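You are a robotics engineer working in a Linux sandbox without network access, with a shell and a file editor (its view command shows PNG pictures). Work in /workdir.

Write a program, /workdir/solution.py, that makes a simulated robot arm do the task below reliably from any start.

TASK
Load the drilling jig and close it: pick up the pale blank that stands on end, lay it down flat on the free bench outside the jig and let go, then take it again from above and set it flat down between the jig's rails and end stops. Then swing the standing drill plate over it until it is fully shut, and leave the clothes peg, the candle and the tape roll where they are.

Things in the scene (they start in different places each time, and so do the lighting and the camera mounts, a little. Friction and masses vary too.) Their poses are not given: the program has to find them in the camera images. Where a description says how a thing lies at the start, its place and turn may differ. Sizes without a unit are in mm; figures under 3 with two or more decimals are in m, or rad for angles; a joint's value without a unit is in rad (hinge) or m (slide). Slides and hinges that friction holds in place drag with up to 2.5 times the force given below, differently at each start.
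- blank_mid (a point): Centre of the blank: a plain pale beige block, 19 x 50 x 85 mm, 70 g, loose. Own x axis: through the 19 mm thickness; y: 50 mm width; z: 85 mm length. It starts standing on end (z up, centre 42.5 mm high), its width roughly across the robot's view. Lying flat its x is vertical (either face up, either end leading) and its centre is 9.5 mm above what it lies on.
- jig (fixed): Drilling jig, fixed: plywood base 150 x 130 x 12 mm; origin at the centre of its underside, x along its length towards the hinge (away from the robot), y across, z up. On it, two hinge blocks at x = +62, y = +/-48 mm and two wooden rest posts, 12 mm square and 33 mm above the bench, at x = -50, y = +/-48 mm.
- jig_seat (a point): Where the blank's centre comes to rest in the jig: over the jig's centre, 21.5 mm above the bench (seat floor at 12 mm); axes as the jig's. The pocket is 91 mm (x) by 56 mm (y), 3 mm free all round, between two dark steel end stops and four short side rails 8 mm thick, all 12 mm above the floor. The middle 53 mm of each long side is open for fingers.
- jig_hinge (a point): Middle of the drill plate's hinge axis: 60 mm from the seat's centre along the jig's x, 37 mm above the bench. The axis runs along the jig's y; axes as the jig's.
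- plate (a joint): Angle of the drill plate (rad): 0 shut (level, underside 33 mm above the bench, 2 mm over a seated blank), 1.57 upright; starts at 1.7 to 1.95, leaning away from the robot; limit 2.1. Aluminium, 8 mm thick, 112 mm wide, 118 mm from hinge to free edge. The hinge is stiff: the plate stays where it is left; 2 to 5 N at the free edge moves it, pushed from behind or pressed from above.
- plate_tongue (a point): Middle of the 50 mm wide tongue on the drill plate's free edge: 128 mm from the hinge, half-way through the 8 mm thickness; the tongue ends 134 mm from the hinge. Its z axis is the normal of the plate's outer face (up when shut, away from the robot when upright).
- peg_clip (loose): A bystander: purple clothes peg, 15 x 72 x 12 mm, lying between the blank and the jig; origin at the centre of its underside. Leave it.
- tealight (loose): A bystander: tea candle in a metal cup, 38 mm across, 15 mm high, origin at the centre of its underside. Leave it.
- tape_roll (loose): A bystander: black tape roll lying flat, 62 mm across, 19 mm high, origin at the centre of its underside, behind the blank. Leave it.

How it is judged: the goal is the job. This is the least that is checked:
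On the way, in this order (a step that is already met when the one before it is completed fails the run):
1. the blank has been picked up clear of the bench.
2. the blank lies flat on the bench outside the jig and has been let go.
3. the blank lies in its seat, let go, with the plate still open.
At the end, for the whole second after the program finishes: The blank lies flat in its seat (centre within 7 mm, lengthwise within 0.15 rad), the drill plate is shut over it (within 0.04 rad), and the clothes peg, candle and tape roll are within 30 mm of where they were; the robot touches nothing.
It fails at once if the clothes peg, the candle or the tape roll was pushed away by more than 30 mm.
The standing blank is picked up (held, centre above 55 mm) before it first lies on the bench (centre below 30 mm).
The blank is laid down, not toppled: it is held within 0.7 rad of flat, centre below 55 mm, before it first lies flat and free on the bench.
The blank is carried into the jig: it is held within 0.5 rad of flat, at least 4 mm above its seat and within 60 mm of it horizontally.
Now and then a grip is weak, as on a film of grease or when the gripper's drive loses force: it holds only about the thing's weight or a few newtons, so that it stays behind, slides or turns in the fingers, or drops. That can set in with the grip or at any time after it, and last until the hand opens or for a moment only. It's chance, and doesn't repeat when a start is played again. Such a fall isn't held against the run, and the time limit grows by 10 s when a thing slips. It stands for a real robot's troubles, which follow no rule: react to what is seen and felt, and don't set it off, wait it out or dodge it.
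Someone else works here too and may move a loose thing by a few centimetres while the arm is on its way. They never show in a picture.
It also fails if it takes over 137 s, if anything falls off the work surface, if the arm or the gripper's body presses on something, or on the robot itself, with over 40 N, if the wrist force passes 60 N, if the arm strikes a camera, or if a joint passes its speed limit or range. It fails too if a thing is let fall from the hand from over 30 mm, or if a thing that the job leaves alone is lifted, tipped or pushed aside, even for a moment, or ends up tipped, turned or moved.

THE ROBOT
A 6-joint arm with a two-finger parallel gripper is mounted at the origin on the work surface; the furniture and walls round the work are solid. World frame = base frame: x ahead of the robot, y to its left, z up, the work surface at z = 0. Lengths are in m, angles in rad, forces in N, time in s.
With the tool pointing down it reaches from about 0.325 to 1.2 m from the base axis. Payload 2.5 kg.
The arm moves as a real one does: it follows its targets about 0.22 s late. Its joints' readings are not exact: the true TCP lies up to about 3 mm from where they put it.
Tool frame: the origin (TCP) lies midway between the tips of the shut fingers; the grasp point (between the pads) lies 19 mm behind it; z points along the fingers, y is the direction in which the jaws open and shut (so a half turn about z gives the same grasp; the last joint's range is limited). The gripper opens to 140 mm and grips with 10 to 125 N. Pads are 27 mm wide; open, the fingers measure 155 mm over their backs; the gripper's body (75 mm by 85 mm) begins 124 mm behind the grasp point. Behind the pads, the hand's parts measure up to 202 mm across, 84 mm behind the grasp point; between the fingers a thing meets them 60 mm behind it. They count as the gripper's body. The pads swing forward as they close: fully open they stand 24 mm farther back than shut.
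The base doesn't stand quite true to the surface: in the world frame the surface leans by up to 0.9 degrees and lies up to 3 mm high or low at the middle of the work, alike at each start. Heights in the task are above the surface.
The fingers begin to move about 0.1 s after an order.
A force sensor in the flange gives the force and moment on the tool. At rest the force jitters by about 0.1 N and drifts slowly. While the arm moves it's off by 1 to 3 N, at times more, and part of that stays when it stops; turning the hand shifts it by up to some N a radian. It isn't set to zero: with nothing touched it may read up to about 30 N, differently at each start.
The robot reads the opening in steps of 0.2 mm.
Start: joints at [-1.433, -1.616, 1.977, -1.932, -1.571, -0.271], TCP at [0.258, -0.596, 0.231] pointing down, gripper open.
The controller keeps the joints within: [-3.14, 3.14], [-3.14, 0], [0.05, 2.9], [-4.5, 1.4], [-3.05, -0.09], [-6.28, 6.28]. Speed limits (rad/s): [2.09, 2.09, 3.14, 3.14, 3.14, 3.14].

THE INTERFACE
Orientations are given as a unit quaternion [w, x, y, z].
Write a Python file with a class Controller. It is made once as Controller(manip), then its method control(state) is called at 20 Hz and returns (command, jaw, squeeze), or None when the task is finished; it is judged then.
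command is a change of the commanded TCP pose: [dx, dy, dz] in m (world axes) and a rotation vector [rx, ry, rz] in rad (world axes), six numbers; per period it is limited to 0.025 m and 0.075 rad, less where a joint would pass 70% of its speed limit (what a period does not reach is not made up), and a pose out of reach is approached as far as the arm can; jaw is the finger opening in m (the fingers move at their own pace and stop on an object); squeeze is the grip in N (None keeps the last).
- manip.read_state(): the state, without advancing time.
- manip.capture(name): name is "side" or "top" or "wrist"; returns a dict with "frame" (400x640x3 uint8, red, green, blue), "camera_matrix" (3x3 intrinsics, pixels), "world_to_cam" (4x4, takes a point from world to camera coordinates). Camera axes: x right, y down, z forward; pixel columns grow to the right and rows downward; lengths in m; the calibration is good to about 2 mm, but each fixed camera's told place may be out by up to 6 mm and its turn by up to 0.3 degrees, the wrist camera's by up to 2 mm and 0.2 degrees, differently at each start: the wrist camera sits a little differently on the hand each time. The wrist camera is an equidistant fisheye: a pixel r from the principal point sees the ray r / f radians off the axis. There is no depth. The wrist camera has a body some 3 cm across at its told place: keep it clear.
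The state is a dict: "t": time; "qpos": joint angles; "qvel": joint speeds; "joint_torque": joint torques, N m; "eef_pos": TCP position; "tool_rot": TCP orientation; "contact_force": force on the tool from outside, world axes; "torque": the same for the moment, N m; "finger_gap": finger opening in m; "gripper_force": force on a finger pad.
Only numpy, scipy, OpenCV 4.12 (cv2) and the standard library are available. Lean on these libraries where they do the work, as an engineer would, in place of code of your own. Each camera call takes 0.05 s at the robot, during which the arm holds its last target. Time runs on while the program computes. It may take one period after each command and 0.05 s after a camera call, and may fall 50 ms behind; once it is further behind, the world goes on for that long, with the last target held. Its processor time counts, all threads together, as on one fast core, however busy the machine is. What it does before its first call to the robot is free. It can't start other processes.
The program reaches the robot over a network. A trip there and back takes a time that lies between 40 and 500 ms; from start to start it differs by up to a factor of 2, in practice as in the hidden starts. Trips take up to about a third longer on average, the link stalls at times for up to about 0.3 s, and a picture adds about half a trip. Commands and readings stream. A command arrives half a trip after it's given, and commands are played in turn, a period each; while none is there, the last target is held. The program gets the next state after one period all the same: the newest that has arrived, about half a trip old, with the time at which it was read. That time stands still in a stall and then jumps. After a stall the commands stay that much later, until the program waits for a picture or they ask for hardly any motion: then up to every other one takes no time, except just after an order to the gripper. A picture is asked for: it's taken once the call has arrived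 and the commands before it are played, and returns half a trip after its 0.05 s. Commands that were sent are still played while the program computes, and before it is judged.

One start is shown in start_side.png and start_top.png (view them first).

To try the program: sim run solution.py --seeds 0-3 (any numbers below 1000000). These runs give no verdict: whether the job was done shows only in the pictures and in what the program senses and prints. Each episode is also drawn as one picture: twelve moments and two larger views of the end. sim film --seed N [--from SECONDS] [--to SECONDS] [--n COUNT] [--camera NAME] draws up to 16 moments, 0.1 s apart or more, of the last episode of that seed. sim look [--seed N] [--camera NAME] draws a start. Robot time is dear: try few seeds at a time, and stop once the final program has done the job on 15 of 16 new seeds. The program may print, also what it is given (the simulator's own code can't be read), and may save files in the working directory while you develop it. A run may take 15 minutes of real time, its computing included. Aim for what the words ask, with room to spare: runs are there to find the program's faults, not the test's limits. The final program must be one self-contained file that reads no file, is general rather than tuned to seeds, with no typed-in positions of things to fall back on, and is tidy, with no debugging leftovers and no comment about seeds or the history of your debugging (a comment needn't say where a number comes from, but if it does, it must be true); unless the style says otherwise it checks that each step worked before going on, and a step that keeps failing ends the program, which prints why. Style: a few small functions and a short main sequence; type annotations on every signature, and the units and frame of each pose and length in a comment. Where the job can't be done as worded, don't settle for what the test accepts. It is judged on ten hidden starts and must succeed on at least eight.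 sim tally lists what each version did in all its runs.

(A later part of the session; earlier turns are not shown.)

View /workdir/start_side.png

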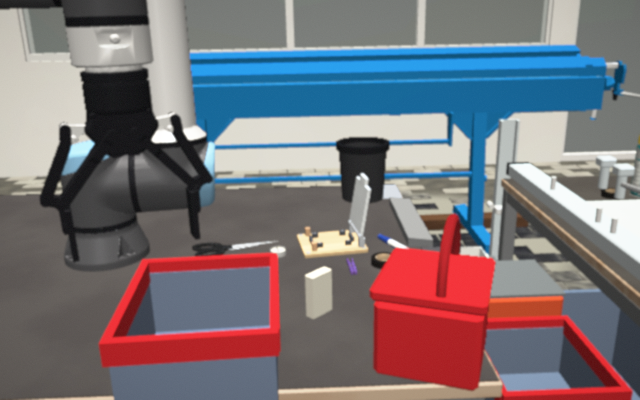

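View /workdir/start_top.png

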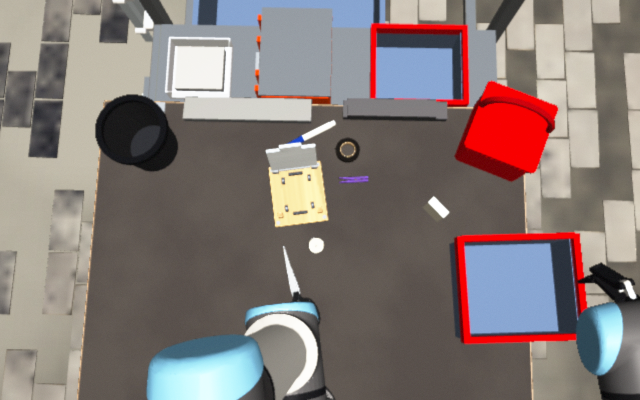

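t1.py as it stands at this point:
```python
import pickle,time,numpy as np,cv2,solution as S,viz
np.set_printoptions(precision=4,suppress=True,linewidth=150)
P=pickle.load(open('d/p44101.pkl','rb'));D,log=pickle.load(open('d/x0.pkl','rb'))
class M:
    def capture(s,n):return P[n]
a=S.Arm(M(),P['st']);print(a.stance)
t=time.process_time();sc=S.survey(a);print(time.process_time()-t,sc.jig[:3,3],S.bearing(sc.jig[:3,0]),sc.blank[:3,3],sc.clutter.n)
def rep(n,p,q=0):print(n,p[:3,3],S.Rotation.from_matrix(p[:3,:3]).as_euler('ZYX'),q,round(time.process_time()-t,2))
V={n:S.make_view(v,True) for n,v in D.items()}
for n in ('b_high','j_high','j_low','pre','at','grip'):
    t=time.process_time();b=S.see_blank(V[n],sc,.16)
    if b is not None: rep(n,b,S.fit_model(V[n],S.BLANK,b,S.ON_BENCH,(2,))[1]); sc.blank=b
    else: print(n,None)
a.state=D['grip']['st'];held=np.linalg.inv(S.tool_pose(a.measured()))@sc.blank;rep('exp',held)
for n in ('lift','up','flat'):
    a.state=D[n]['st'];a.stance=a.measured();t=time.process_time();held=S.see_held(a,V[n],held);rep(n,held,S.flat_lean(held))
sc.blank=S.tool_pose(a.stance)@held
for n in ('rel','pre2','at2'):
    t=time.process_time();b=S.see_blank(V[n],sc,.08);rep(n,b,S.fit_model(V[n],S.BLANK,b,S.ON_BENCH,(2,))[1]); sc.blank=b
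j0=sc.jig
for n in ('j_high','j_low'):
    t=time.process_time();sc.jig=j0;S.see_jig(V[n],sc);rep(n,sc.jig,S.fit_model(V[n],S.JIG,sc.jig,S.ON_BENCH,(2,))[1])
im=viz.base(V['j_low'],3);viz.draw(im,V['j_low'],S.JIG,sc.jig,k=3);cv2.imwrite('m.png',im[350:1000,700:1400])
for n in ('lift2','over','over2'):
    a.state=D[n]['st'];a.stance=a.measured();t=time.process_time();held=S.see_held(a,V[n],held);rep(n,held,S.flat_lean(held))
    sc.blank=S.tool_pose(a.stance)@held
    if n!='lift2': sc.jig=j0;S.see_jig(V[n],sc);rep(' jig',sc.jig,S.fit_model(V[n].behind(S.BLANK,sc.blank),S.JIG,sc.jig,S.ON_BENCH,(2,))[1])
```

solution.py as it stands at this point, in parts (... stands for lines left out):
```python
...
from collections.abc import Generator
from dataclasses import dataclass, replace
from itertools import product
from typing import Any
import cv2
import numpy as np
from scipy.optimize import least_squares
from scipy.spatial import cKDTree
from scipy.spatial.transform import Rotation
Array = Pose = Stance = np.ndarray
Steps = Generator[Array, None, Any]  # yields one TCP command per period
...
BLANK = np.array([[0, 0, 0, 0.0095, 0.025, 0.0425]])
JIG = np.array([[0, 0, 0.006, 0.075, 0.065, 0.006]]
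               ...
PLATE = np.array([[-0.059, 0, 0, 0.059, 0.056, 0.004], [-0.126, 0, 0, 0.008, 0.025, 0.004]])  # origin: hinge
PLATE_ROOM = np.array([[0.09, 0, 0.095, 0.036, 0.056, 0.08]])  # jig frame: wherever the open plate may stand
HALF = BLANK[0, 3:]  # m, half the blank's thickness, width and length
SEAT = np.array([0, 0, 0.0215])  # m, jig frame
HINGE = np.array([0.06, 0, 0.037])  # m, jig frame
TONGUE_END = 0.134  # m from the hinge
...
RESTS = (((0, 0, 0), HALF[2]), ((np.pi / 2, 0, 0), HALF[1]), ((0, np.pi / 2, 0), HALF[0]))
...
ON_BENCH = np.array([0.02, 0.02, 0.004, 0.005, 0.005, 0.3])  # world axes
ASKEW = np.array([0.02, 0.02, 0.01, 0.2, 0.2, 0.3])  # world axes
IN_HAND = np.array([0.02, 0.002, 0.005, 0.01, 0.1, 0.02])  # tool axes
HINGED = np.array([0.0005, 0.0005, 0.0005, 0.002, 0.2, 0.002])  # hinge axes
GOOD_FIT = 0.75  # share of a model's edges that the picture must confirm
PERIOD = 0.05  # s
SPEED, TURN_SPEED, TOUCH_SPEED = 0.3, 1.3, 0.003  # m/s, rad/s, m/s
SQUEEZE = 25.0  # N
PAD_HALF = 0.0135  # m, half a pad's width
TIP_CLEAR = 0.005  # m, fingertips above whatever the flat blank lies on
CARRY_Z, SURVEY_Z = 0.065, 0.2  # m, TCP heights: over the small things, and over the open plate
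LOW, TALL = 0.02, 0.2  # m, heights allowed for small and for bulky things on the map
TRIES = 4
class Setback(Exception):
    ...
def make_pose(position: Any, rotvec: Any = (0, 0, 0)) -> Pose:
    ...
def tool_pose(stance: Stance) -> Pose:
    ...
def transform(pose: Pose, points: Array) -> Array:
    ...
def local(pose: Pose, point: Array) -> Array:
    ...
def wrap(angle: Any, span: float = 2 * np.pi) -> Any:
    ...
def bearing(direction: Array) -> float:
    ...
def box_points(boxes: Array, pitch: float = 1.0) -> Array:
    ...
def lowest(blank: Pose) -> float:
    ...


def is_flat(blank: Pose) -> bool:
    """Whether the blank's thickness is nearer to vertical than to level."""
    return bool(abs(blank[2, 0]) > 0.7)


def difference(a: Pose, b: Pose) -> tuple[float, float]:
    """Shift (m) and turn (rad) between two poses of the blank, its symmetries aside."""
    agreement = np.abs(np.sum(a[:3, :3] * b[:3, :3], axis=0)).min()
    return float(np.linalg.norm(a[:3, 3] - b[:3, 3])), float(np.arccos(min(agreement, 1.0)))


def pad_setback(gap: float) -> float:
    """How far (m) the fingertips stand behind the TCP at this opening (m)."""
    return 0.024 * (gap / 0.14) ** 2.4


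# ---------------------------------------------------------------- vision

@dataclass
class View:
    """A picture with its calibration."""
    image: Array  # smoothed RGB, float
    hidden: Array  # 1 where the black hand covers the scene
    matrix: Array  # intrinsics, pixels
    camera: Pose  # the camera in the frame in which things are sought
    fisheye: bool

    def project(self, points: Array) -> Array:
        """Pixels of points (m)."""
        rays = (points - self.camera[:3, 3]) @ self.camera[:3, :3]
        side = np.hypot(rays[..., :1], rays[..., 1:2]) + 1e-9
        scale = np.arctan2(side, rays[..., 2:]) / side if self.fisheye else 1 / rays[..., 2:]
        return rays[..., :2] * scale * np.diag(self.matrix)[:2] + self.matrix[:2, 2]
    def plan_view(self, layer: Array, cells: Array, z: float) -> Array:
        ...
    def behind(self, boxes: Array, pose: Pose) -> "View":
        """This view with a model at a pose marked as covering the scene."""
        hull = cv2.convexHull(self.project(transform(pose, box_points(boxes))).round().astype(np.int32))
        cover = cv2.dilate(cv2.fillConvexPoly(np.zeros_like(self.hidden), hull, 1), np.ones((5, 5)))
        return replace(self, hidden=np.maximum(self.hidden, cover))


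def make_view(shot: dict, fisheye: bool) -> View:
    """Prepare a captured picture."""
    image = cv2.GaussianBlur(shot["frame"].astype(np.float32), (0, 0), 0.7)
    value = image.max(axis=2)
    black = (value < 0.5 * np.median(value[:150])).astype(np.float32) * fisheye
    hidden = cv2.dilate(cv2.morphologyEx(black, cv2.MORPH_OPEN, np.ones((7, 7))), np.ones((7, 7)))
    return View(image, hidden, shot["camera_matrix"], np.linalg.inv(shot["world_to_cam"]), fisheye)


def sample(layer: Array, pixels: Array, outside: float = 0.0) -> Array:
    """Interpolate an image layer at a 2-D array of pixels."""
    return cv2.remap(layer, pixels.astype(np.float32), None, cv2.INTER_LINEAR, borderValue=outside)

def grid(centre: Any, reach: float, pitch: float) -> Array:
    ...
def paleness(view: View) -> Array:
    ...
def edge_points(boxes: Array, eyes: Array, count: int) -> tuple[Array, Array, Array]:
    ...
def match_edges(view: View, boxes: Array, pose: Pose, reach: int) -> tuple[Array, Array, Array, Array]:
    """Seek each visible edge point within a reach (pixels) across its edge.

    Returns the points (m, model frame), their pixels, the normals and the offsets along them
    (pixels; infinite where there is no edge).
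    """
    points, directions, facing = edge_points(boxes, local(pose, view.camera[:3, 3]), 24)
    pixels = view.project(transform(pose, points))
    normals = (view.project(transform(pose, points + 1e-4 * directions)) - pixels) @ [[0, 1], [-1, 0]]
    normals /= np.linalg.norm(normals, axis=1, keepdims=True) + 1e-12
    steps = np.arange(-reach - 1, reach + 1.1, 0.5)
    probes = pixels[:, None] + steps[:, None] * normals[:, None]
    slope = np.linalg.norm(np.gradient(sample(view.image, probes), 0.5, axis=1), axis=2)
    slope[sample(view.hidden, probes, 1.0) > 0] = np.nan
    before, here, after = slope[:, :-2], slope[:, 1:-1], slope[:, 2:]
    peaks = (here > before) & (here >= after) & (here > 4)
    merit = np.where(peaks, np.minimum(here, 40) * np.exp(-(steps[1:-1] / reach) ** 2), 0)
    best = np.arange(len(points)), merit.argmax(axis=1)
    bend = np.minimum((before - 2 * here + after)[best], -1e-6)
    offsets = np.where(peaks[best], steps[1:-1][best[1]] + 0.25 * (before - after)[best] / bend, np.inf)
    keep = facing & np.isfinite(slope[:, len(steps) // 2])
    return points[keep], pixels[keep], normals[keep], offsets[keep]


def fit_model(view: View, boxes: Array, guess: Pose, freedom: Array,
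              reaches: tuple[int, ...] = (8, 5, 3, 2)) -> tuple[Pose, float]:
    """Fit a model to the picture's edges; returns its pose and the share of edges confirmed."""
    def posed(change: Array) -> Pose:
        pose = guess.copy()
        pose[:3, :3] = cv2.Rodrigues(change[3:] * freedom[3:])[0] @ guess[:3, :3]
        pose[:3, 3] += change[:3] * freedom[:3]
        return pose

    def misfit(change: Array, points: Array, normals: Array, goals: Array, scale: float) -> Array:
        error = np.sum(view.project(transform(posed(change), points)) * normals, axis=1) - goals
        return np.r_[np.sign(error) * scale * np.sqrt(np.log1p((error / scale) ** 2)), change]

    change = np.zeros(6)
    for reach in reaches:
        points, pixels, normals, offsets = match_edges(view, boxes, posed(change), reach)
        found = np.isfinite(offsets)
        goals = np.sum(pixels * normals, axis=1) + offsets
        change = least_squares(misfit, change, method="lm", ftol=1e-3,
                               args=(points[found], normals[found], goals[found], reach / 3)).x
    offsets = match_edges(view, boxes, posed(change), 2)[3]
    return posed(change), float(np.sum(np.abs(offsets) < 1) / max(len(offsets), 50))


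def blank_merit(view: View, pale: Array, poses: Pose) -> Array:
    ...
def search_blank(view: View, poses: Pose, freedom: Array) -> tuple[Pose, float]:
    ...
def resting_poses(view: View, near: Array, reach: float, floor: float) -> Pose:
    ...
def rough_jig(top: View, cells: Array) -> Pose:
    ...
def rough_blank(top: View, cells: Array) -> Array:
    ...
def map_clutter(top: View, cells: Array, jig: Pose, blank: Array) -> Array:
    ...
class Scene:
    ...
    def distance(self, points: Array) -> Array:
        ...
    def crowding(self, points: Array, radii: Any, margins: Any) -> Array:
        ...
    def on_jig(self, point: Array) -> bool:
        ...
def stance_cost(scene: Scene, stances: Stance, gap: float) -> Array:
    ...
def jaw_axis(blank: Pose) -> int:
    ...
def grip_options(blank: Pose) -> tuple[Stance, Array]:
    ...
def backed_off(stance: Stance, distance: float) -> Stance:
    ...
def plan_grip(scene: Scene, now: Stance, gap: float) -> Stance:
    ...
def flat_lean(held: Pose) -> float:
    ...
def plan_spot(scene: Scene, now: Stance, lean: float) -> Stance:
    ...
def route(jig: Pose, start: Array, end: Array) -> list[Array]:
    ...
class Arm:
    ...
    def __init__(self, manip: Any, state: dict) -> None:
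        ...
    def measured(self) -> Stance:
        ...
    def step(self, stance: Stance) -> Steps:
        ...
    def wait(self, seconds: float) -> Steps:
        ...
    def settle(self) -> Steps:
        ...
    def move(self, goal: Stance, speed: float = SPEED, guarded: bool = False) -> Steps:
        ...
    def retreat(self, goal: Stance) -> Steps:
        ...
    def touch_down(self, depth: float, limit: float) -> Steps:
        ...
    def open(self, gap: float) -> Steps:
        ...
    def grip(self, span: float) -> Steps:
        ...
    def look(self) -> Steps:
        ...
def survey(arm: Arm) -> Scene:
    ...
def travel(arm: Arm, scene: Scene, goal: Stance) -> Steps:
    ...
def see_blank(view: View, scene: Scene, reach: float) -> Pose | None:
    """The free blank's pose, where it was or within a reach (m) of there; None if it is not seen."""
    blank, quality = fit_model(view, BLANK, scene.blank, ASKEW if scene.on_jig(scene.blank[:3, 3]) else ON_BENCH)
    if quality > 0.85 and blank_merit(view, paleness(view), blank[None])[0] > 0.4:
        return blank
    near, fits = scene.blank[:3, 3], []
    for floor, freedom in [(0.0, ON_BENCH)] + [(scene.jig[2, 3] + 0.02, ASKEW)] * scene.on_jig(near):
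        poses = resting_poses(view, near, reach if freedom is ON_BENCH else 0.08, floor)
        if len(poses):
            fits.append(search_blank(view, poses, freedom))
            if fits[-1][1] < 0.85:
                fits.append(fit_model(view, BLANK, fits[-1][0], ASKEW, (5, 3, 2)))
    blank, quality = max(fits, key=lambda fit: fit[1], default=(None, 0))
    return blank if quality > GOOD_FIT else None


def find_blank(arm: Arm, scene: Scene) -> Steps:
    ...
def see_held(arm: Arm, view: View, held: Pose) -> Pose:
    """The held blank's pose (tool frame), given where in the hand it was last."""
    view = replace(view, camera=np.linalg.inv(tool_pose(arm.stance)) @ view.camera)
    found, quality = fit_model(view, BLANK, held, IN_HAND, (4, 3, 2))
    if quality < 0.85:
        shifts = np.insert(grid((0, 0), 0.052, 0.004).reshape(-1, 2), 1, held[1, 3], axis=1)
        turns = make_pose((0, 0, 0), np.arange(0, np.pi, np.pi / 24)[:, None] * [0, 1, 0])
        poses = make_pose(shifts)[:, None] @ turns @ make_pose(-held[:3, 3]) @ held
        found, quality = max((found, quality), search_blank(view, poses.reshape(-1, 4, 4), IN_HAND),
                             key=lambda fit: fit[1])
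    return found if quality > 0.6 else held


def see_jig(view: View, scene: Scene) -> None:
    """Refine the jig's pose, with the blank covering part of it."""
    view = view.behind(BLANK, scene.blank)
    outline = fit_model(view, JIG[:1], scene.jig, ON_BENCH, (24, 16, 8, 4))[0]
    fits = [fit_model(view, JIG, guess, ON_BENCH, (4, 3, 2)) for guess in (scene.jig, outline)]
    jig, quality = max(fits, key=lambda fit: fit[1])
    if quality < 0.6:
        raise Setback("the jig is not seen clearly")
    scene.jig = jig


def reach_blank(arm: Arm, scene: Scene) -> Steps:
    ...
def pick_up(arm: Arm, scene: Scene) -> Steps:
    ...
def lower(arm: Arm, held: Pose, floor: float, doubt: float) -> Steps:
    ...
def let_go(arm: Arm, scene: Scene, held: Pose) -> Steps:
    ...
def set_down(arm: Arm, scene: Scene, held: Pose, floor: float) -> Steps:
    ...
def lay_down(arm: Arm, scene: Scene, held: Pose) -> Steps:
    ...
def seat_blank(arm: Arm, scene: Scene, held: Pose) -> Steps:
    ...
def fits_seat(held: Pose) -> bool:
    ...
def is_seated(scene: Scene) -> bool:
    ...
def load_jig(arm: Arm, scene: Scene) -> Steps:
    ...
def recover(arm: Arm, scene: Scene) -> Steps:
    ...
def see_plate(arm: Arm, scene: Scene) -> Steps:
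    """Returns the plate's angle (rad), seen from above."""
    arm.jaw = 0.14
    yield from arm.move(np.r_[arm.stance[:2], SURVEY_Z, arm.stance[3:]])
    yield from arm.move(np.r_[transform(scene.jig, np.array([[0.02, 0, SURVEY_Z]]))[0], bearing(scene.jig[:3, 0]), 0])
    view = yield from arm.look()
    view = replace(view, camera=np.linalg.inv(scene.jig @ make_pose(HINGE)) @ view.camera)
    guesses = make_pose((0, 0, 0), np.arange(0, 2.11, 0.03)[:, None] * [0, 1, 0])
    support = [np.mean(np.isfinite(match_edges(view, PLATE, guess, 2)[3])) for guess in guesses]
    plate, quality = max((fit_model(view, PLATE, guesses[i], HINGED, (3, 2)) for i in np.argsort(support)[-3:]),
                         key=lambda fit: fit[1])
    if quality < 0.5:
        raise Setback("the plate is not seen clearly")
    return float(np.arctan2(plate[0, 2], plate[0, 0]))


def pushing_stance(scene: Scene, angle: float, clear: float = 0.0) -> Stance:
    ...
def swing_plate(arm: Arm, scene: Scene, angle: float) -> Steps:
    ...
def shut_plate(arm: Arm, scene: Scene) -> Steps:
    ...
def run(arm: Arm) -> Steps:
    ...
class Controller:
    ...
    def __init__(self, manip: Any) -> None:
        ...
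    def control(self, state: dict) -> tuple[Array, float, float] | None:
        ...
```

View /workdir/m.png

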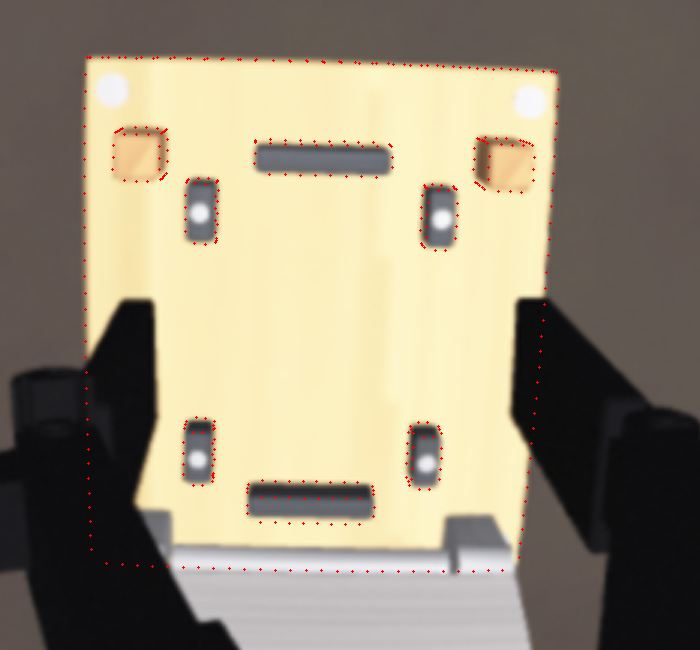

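```bash
cd /workdir; cat >> t1.py <<'E'
ims=[]
im=viz.base(V['over2'],4);viz.draw(im,V['over2'],S.BLANK,sc.blank,k=4);ims.append(im[640:1280,1150:1650])
for n in ('pre2','rel'):
    b=S.make_pose([.4482,-.2008,.0067],(0,np.pi/2,0));b=S.make_pose(b[:3,3],(0,0,-.013))@S.make_pose((0,0,0),(0,np.pi/2,0))
    b,q=S.fit_model(V[n],S.BLANK,b,S.ON_BENCH);rep(n,b,q)
    im=viz.base(V[n],4);viz.draw(im,V[n],S.BLANK,b,k=4);ims.append(im[560:1200,1150:1650])
cv2.imwrite('m.png',np.hstack(ims))
E
OMP_NUM_THREADS=1 python3 t1.py | tail -2
```

View /workdir/m.png

```text
pre2 [ 0.449  -0.2007  0.0076] [-2.827   1.5697 -2.8121] 0.8130841121495327 0.1
rel [ 0.4499 -0.2011  0.0084] [-0.3504  1.5658 -0.3375] 0.8598130841121495 0.12
```

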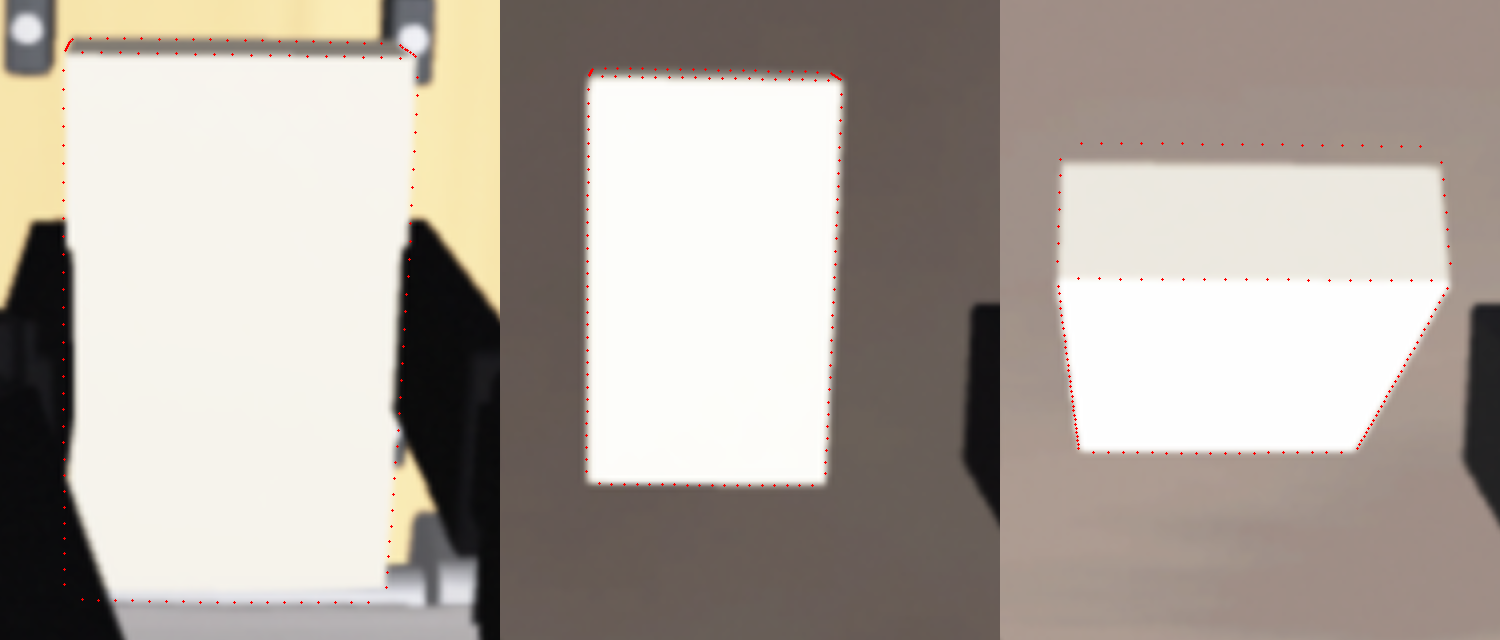

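```bash
cd /workdir; cat > ed.py <<'E'
def sub(*pairs):
    s=open('solution.py').read()
    for a,b in pairs:
        assert s.count(a)==1,(s.count(a),a)
        s=s.replace(a,b)
    open('solution.py','w').write(s)
E
python3 - <<'E'
from ed import sub
sub(('''    fisheye: bool

''','''    fisheye: bool
    grounded: bool = True  # things are sought standing on something, which hides their lowest edges

    def within(self, frame: Pose) -> "View":
        """This view for seeking a thing that is fixed in a frame off the ground."""
        return replace(self, camera=np.linalg.inv(frame) @ self.camera, grounded=False)

'''),
('''    points, directions, facing = edge_points(boxes, local(pose, view.camera[:3, 3]), 24)
''','''    eye = local(pose, view.camera[:3, 3])
    points, directions, keep = edge_points(boxes, eye, 24)
    keep &= np.abs(np.sum((points - eye) * directions, axis=1)) < 0.92 * np.linalg.norm(points - eye, axis=1)
    if view.grounded:
        keep &= points @ pose[2, :3] > (points @ pose[2, :3]).min() + 0.002
'''),
("keep = facing & np.isfinite","keep &= np.isfinite"),
('''    offsets = match_edges(view, boxes, posed(change), 2)[3]
    return posed(change), float(np.sum(np.abs(offsets) < 1) / max(len(offsets), 50))
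''','''    return posed(change), confirmed(view, boxes, posed(change))
'''),
('''def fit_model(''','''def confirmed(view: View, boxes: Array, pose: Pose) -> float:
    """The share of a model's visible edges that the picture shows within a pixel."""
    offsets = match_edges(view, boxes, pose, 2)[3]
    return float(np.sum(np.abs(offsets) < 1) / max(len(offsets), 40))


def fit_model('''),
('''def difference(''','''def levelled(pose: Pose) -> Pose:
    """The pose turned about its origin so that its most upright axis is vertical."""
    axis = pose[:3, np.abs(pose[2, :3]).argmax()]
    turn = Rotation.align_vectors([0, 0, np.sign(axis[2])], axis)[0]
    return make_pose(pose[:3, 3], (turn * Rotation.from_matrix(pose[:3, :3])).as_rotvec())


def difference('''),
("fit_model(view, BLANK, scene.blank, ASKEW if scene.on_jig(scene.blank[:3, 3]) else ON_BENCH)","fit_model(view, BLANK, levelled(scene.blank), ON_BENCH)"),
("view = replace(view, camera=np.linalg.inv(tool_pose(arm.stance)) @ view.camera)\n    found, quality = fit_model(view, BLANK, held, IN_HAND, (4, 3, 2))\n    if quality < 0.85:",
 "view = view.within(tool_pose(arm.stance))\n    found, quality = fit_model(view, BLANK, held, IN_HAND, (4, 3, 2))\n    if confirmed(view, BLANK, held) > max(quality - 0.2, 0.7):\n        return held\n    if quality < 0.85:"),
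("view = replace(view, camera=np.linalg.inv(scene.jig @ make_pose(HINGE)) @ view.camera)","view = view.within(scene.jig @ make_pose(HINGE))"),
("outline = fit_model(view, JIG[:1], scene.jig,","outline = fit_model(view, JIG[:1], levelled(scene.jig),"),
("[fit_model(view, JIG, guess, ON_BENCH,","[fit_model(view, JIG, levelled(guess), ON_BENCH,"),
)
E
OMP_NUM_THREADS=1 python3 t1.py
cat > t2.py <<'E'
import pickle,time,numpy as np,cv2,solution as S,viz
np.set_printoptions(precision=3,suppress=True,linewidth=150)
P=pickle.load(open('d/p44101.pkl','rb'))
ims=[]
for seed in range(32):
    f=cv2.imread(f'pics/look_{seed+1 if seed<8 else seed+3}.png')[...,::-1]
    shot=dict(P['top'],frame=f)
    class M:
        def capture(s,n):return shot
    a=S.Arm(M(),P['st']);sc=S.survey(a);v=S.make_view(shot,False)
    im=viz.base(v)
    d=sc.clutter.data;u=v.project(d*[1,1,0])
    for p,z in zip(u,d[:,2]):
        if z==0 or z==S.LOW: cv2.circle(im,tuple(p.round().astype(int)),0 if z else 1,(0,255,0) if z else (255,0,255),-1)
    viz.draw(im,v,S.JIG[:1],sc.jig)
    b=sc.blank[:3,3];sc.blank=S.make_pose(b,(0,0,S.bearing(b)));viz.draw(im,v,S.BLANK,sc.blank)
    t=time.process_time();g=S.plan_grip(sc,a.stance,.09);l=S.wrap(g[4]+np.pi/2,np.pi);s=S.plan_spot(sc,g,l)
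    print(seed,sc.jig[:2,3],g,s,S.stance_cost(sc,g[None],.09),S.stance_cost(sc,(s-[0,0,.053,0,0])[None],.07),round(time.process_time()-t,2))
    for st,c in((g,(0,255,255)),(s,(255,255,0))):
        u=v.project(np.array([st[:3],S.backed_off(st,.36)[:3]])*[1,1,0]).round().astype(int);cv2.arrowedLine(im,tuple(u[1]),tuple(u[0]),c,2)
    ims.append(im[80:330,140:540])
for k in (0,1):cv2.imwrite(f'm{k}.png',np.vstack([np.hstack(ims[i:i+4]) for i in range(16*k,16*k+16,4)]))
E
OMP_NUM_THREADS=1 python3 t2.py
```

View /workdir/m0.png

View /workdir/m1.png

```text
[ 0.2584 -0.5964  0.2312  1.9796  0.    ]
0.150810408 [0.5499 0.1657 0.    ] -0.19361774229121242 [ 0.5065 -0.063   0.0425] 20397
b_high [ 0.5008 -0.0637  0.0481] [ 0.4412 -0.0005 -0.    ] 1.0 0.04
j_high [ 0.5022 -0.0597  0.0457] [ 0.4345 -0.0063 -0.0025] 0.9572649572649573 0.04
j_low [ 0.5017 -0.0609  0.0426] [ 0.4405 -0.0075 -0.0027] 0.9658119658119658 0.04
pre [ 0.5027 -0.0628  0.0424] [ 0.4386  0.0023 -0.0025] 1.0 0.04
at [ 0.5018 -0.0628  0.041 ] [ 0.4436  0.0013 -0.0004] 1.0 0.04
grip [ 0.502  -0.0641  0.0411] [ 0.4399  0.0014 -0.0006] 1.0 0.04
exp [ 0.0112  0.0011 -0.0029] [3.1175 0.6091 3.1272] 0 0.04
lift [ 0.0109  0.0009 -0.0037] [3.1177 0.6181 3.1248] 0.95252147108588 0.01
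up [ 0.0109  0.0009 -0.0037] [3.1177 0.6181 3.1248] 0.95252147108588 0.01
flat [ 0.0109  0.0009 -0.0037] [3.1177 0.6181 3.1248] 0.95252147108588 0.01
rel [ 0.4486 -0.2013  0.0079] [-0.2876  1.5673 -0.2775] 1.0 0.26
pre2 [ 0.4494 -0.2006  0.0088] [-0.1434  1.5692 -0.1317] 1.0 0.04
at2 [ 0.4484 -0.2008  0.007 ] [-0.0473  1.5687 -0.0335] 1.0 0.04
j_high [ 0.5463  0.166  -0.0047] [-0.1956 -0.0012  0.0016] 0.8545454545454545 0.09
j_low [ 0.546   0.1659 -0.0032] [-0.1972 -0.0073  0.0001] 0.9104477611940298 0.08
lift2 [-0.0015  0.0013 -0.0087] [ 0.9671 -1.5495 -0.9628] 0.012089046416721372 0.22
over [-0.0015  0.0013 -0.0087] [ 0.9671 -1.5495 -0.9628] 0.012089046416721372 0.01
 jig [ 0.5458  0.1661 -0.0051] [-0.197  -0.0023  0.0005] 0.9147286821705426 0.09
over2 [-0.0015  0.0013 -0.0087] [ 0.9671 -1.5495 -0.9628] 0.012089046416721372 0.01
 jig [ 0.5457  0.1661 -0.0049] [-0.1967 -0.0024  0.0002] 0.8492063492063492 0.09
pre2 [ 0.4494 -0.2006  0.0087] [-0.1516  1.5693 -0.1397] 1.0 0.13
rel [ 0.4485 -0.2013  0.0079] [-0.3095  1.5673 -0.2997] 1.0 0.15
0 [0.55  0.166] [ 0.512 -0.063  0.031 -0.123 -0.611] [ 0.481 -0.119  0.065  1.71   0.96 ] [0.] [0.046] 0.12
1 [0.602 0.234] [ 0.533 -0.19   0.031  2.799  0.785] [ 0.378 -0.088  0.065  1.229 -0.785] [0.] [0.] 0.1
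2 [0.54  0.225] [ 0.538 -0.169  0.031 -0.305 -0.611] [ 0.389 -0.122  0.065 -2.399  0.96 ] [0.] [0.004] 0.1
3 [0.542 0.101] [ 0.506 -0.124  0.031 -0.241 -0.698] [ 0.654 -0.222  0.065  0.021  0.873] [0.] [0.] 0.09
4 [0.434 0.181] [ 0.478 -0.031  0.031 -0.064 -0.698] [ 0.466  0.345  0.065 -1.111  0.873] [0.] [0.] 0.08
5 [0.395 0.241] [ 0.434 -0.098  0.031  2.919  0.785] [ 0.624 -0.218  0.065  1.61  -0.785] [0.] [0.] 0.1
6 [0.515 0.164] [ 0.529 -0.244  0.031  2.71  -0.524] [ 0.372 -0.09   0.065  2.71   1.047] [0.] [0.] 0.09
7 [0.525 0.238] [ 0.551 -0.115  0.031 -0.206 -0.611] [0.528 0.071 0.065 1.365 0.96 ] [0.] [0.] 0.09
8 [0.452 0.243] [ 0.489 -0.213  0.031  2.731  0.698] [ 0.481 -0.135  0.065  1.16  -0.873] [0.] [0.] 0.1
9 [0.541 0.197] [ 0.58  -0.144  0.031  2.898 -0.524] [0.51  0.357 0.065 4.731 1.047] [0.002] [0.] 0.09
10 [0.488 0.196] [ 0.443 -0.192  0.031  2.734  0.785] [ 0.516 -0.148  0.065  1.163 -0.785] [0.009] [0.] 0.11
11 [0.371 0.261] [ 0.464 -0.161  0.031  2.808  0.698] [ 0.428 -0.16   0.065  0.975 -0.873] [0.] [0.] 0.12
12 [0.437 0.293] [ 0.521 -0.064  0.031 -0.122 -0.611] [0.529 0.045 0.065 1.187 0.96 ] [0.] [0.] 0.1
13 [0.592 0.213] [ 0.457 -0.156  0.031  2.813  0.785] [ 0.474 -0.162  0.065  0.719 -0.785] [0.] [0.] 0.1
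14 [0.425 0.23 ] [ 0.388 -0.24   0.031  2.588  0.436] [ 0.336 -0.195  0.065  0.493 -1.134] [0.298] [0.] 0.09
15 [0.472 0.274] [ 0.538 -0.198  0.031 -0.353 -0.611] [0.515 0.028 0.065 1.218 0.96 ] [0.] [0.] 0.09
16 [0.559 0.169] [ 0.449 -0.082  0.031  2.961  0.785] [ 0.534 -0.146  0.065  1.128 -0.785] [0.] [0.] 0.09
17 [0.552 0.066] [ 0.495 -0.269  0.031 -0.498 -0.524] [ 0.393 -0.251  0.065 -2.593  1.047] [0.] [0.003] 0.09
18 [0.542 0.19 ] [ 0.42  -0.196  0.031  2.705  0.785] [ 0.471 -0.173  0.065  0.873 -0.785] [0.] [0.] 0.09
19 [0.532 0.225] [ 0.517 -0.036  0.031 -0.07  -0.698] [ 0.354  0.264  0.065 -1.117  0.873] [0.] [0.008] 0.09
20 [0.521 0.224] [ 0.427 -0.113  0.031  2.883  0.785] [ 0.524 -0.115  0.065  1.051 -0.785] [0.] [0.] 0.09
21 [0.509 0.203] [ 0.559 -0.193  0.031 -0.332 -0.611] [ 0.604 -0.225  0.065 -1.117  0.96 ] [0.] [0.] 0.1
22 [0.556 0.143] [ 0.517 -0.062  0.031 -0.119 -0.611] [ 0.367  0.211  0.065 -1.428  0.96 ] [0.001] [0.] 0.1
23 [0.589 0.189] [ 0.986 -0.192  0.031  2.949  0.785] [ 1.098 -0.151  0.065  0.07  -0.785] [0.201] [0.] 0.08
24 [0.534 0.1  ] [ 0.569 -0.094  0.031  2.978 -0.436] [0.381 0.233 0.065 4.549 1.134] [0.] [0.] 0.08
25 [0.501 0.127] [ 0.52  -0.088  0.031 -0.168 -0.611] [ 0.401  0.309  0.065 -1.215  0.96 ] [0.] [0.] 0.09
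26 [0.528 0.084] [ 0.428 -0.112  0.031  2.887  0.785] [ 0.428 -0.164  0.065  1.316 -0.785] [0.] [0.] 0.09
27 [0.486 0.176] [ 0.455 -0.122  0.031  2.879  0.785] [ 0.441 -0.143  0.065 -0.001 -0.785] [0.] [0.] 0.1
28 [0.416 0.214] [ 0.562 -0.125  0.031 -0.219 -0.524] [ 0.579 -0.245  0.065 -1.266  1.047] [0.] [0.096] 0.09
29 [0.482 0.218] [ 0.553 -0.166  0.031  2.85  -0.524] [ 0.367 -0.104  0.065  2.064  1.047] [0.] [0.045] 0.1
30 [0.603 0.182] [ 0.638 -0.102  0.031  2.983 -0.524] [0.41  0.17  0.065 1.936 1.047] [0.] [0.] 0.1
31 [0.556 0.213] [ 0.518 -0.31   0.031 -0.54  -0.436] [ 0.347 -0.158  0.065 -2.896  1.134] [0.18] [0.065] 0.09
```

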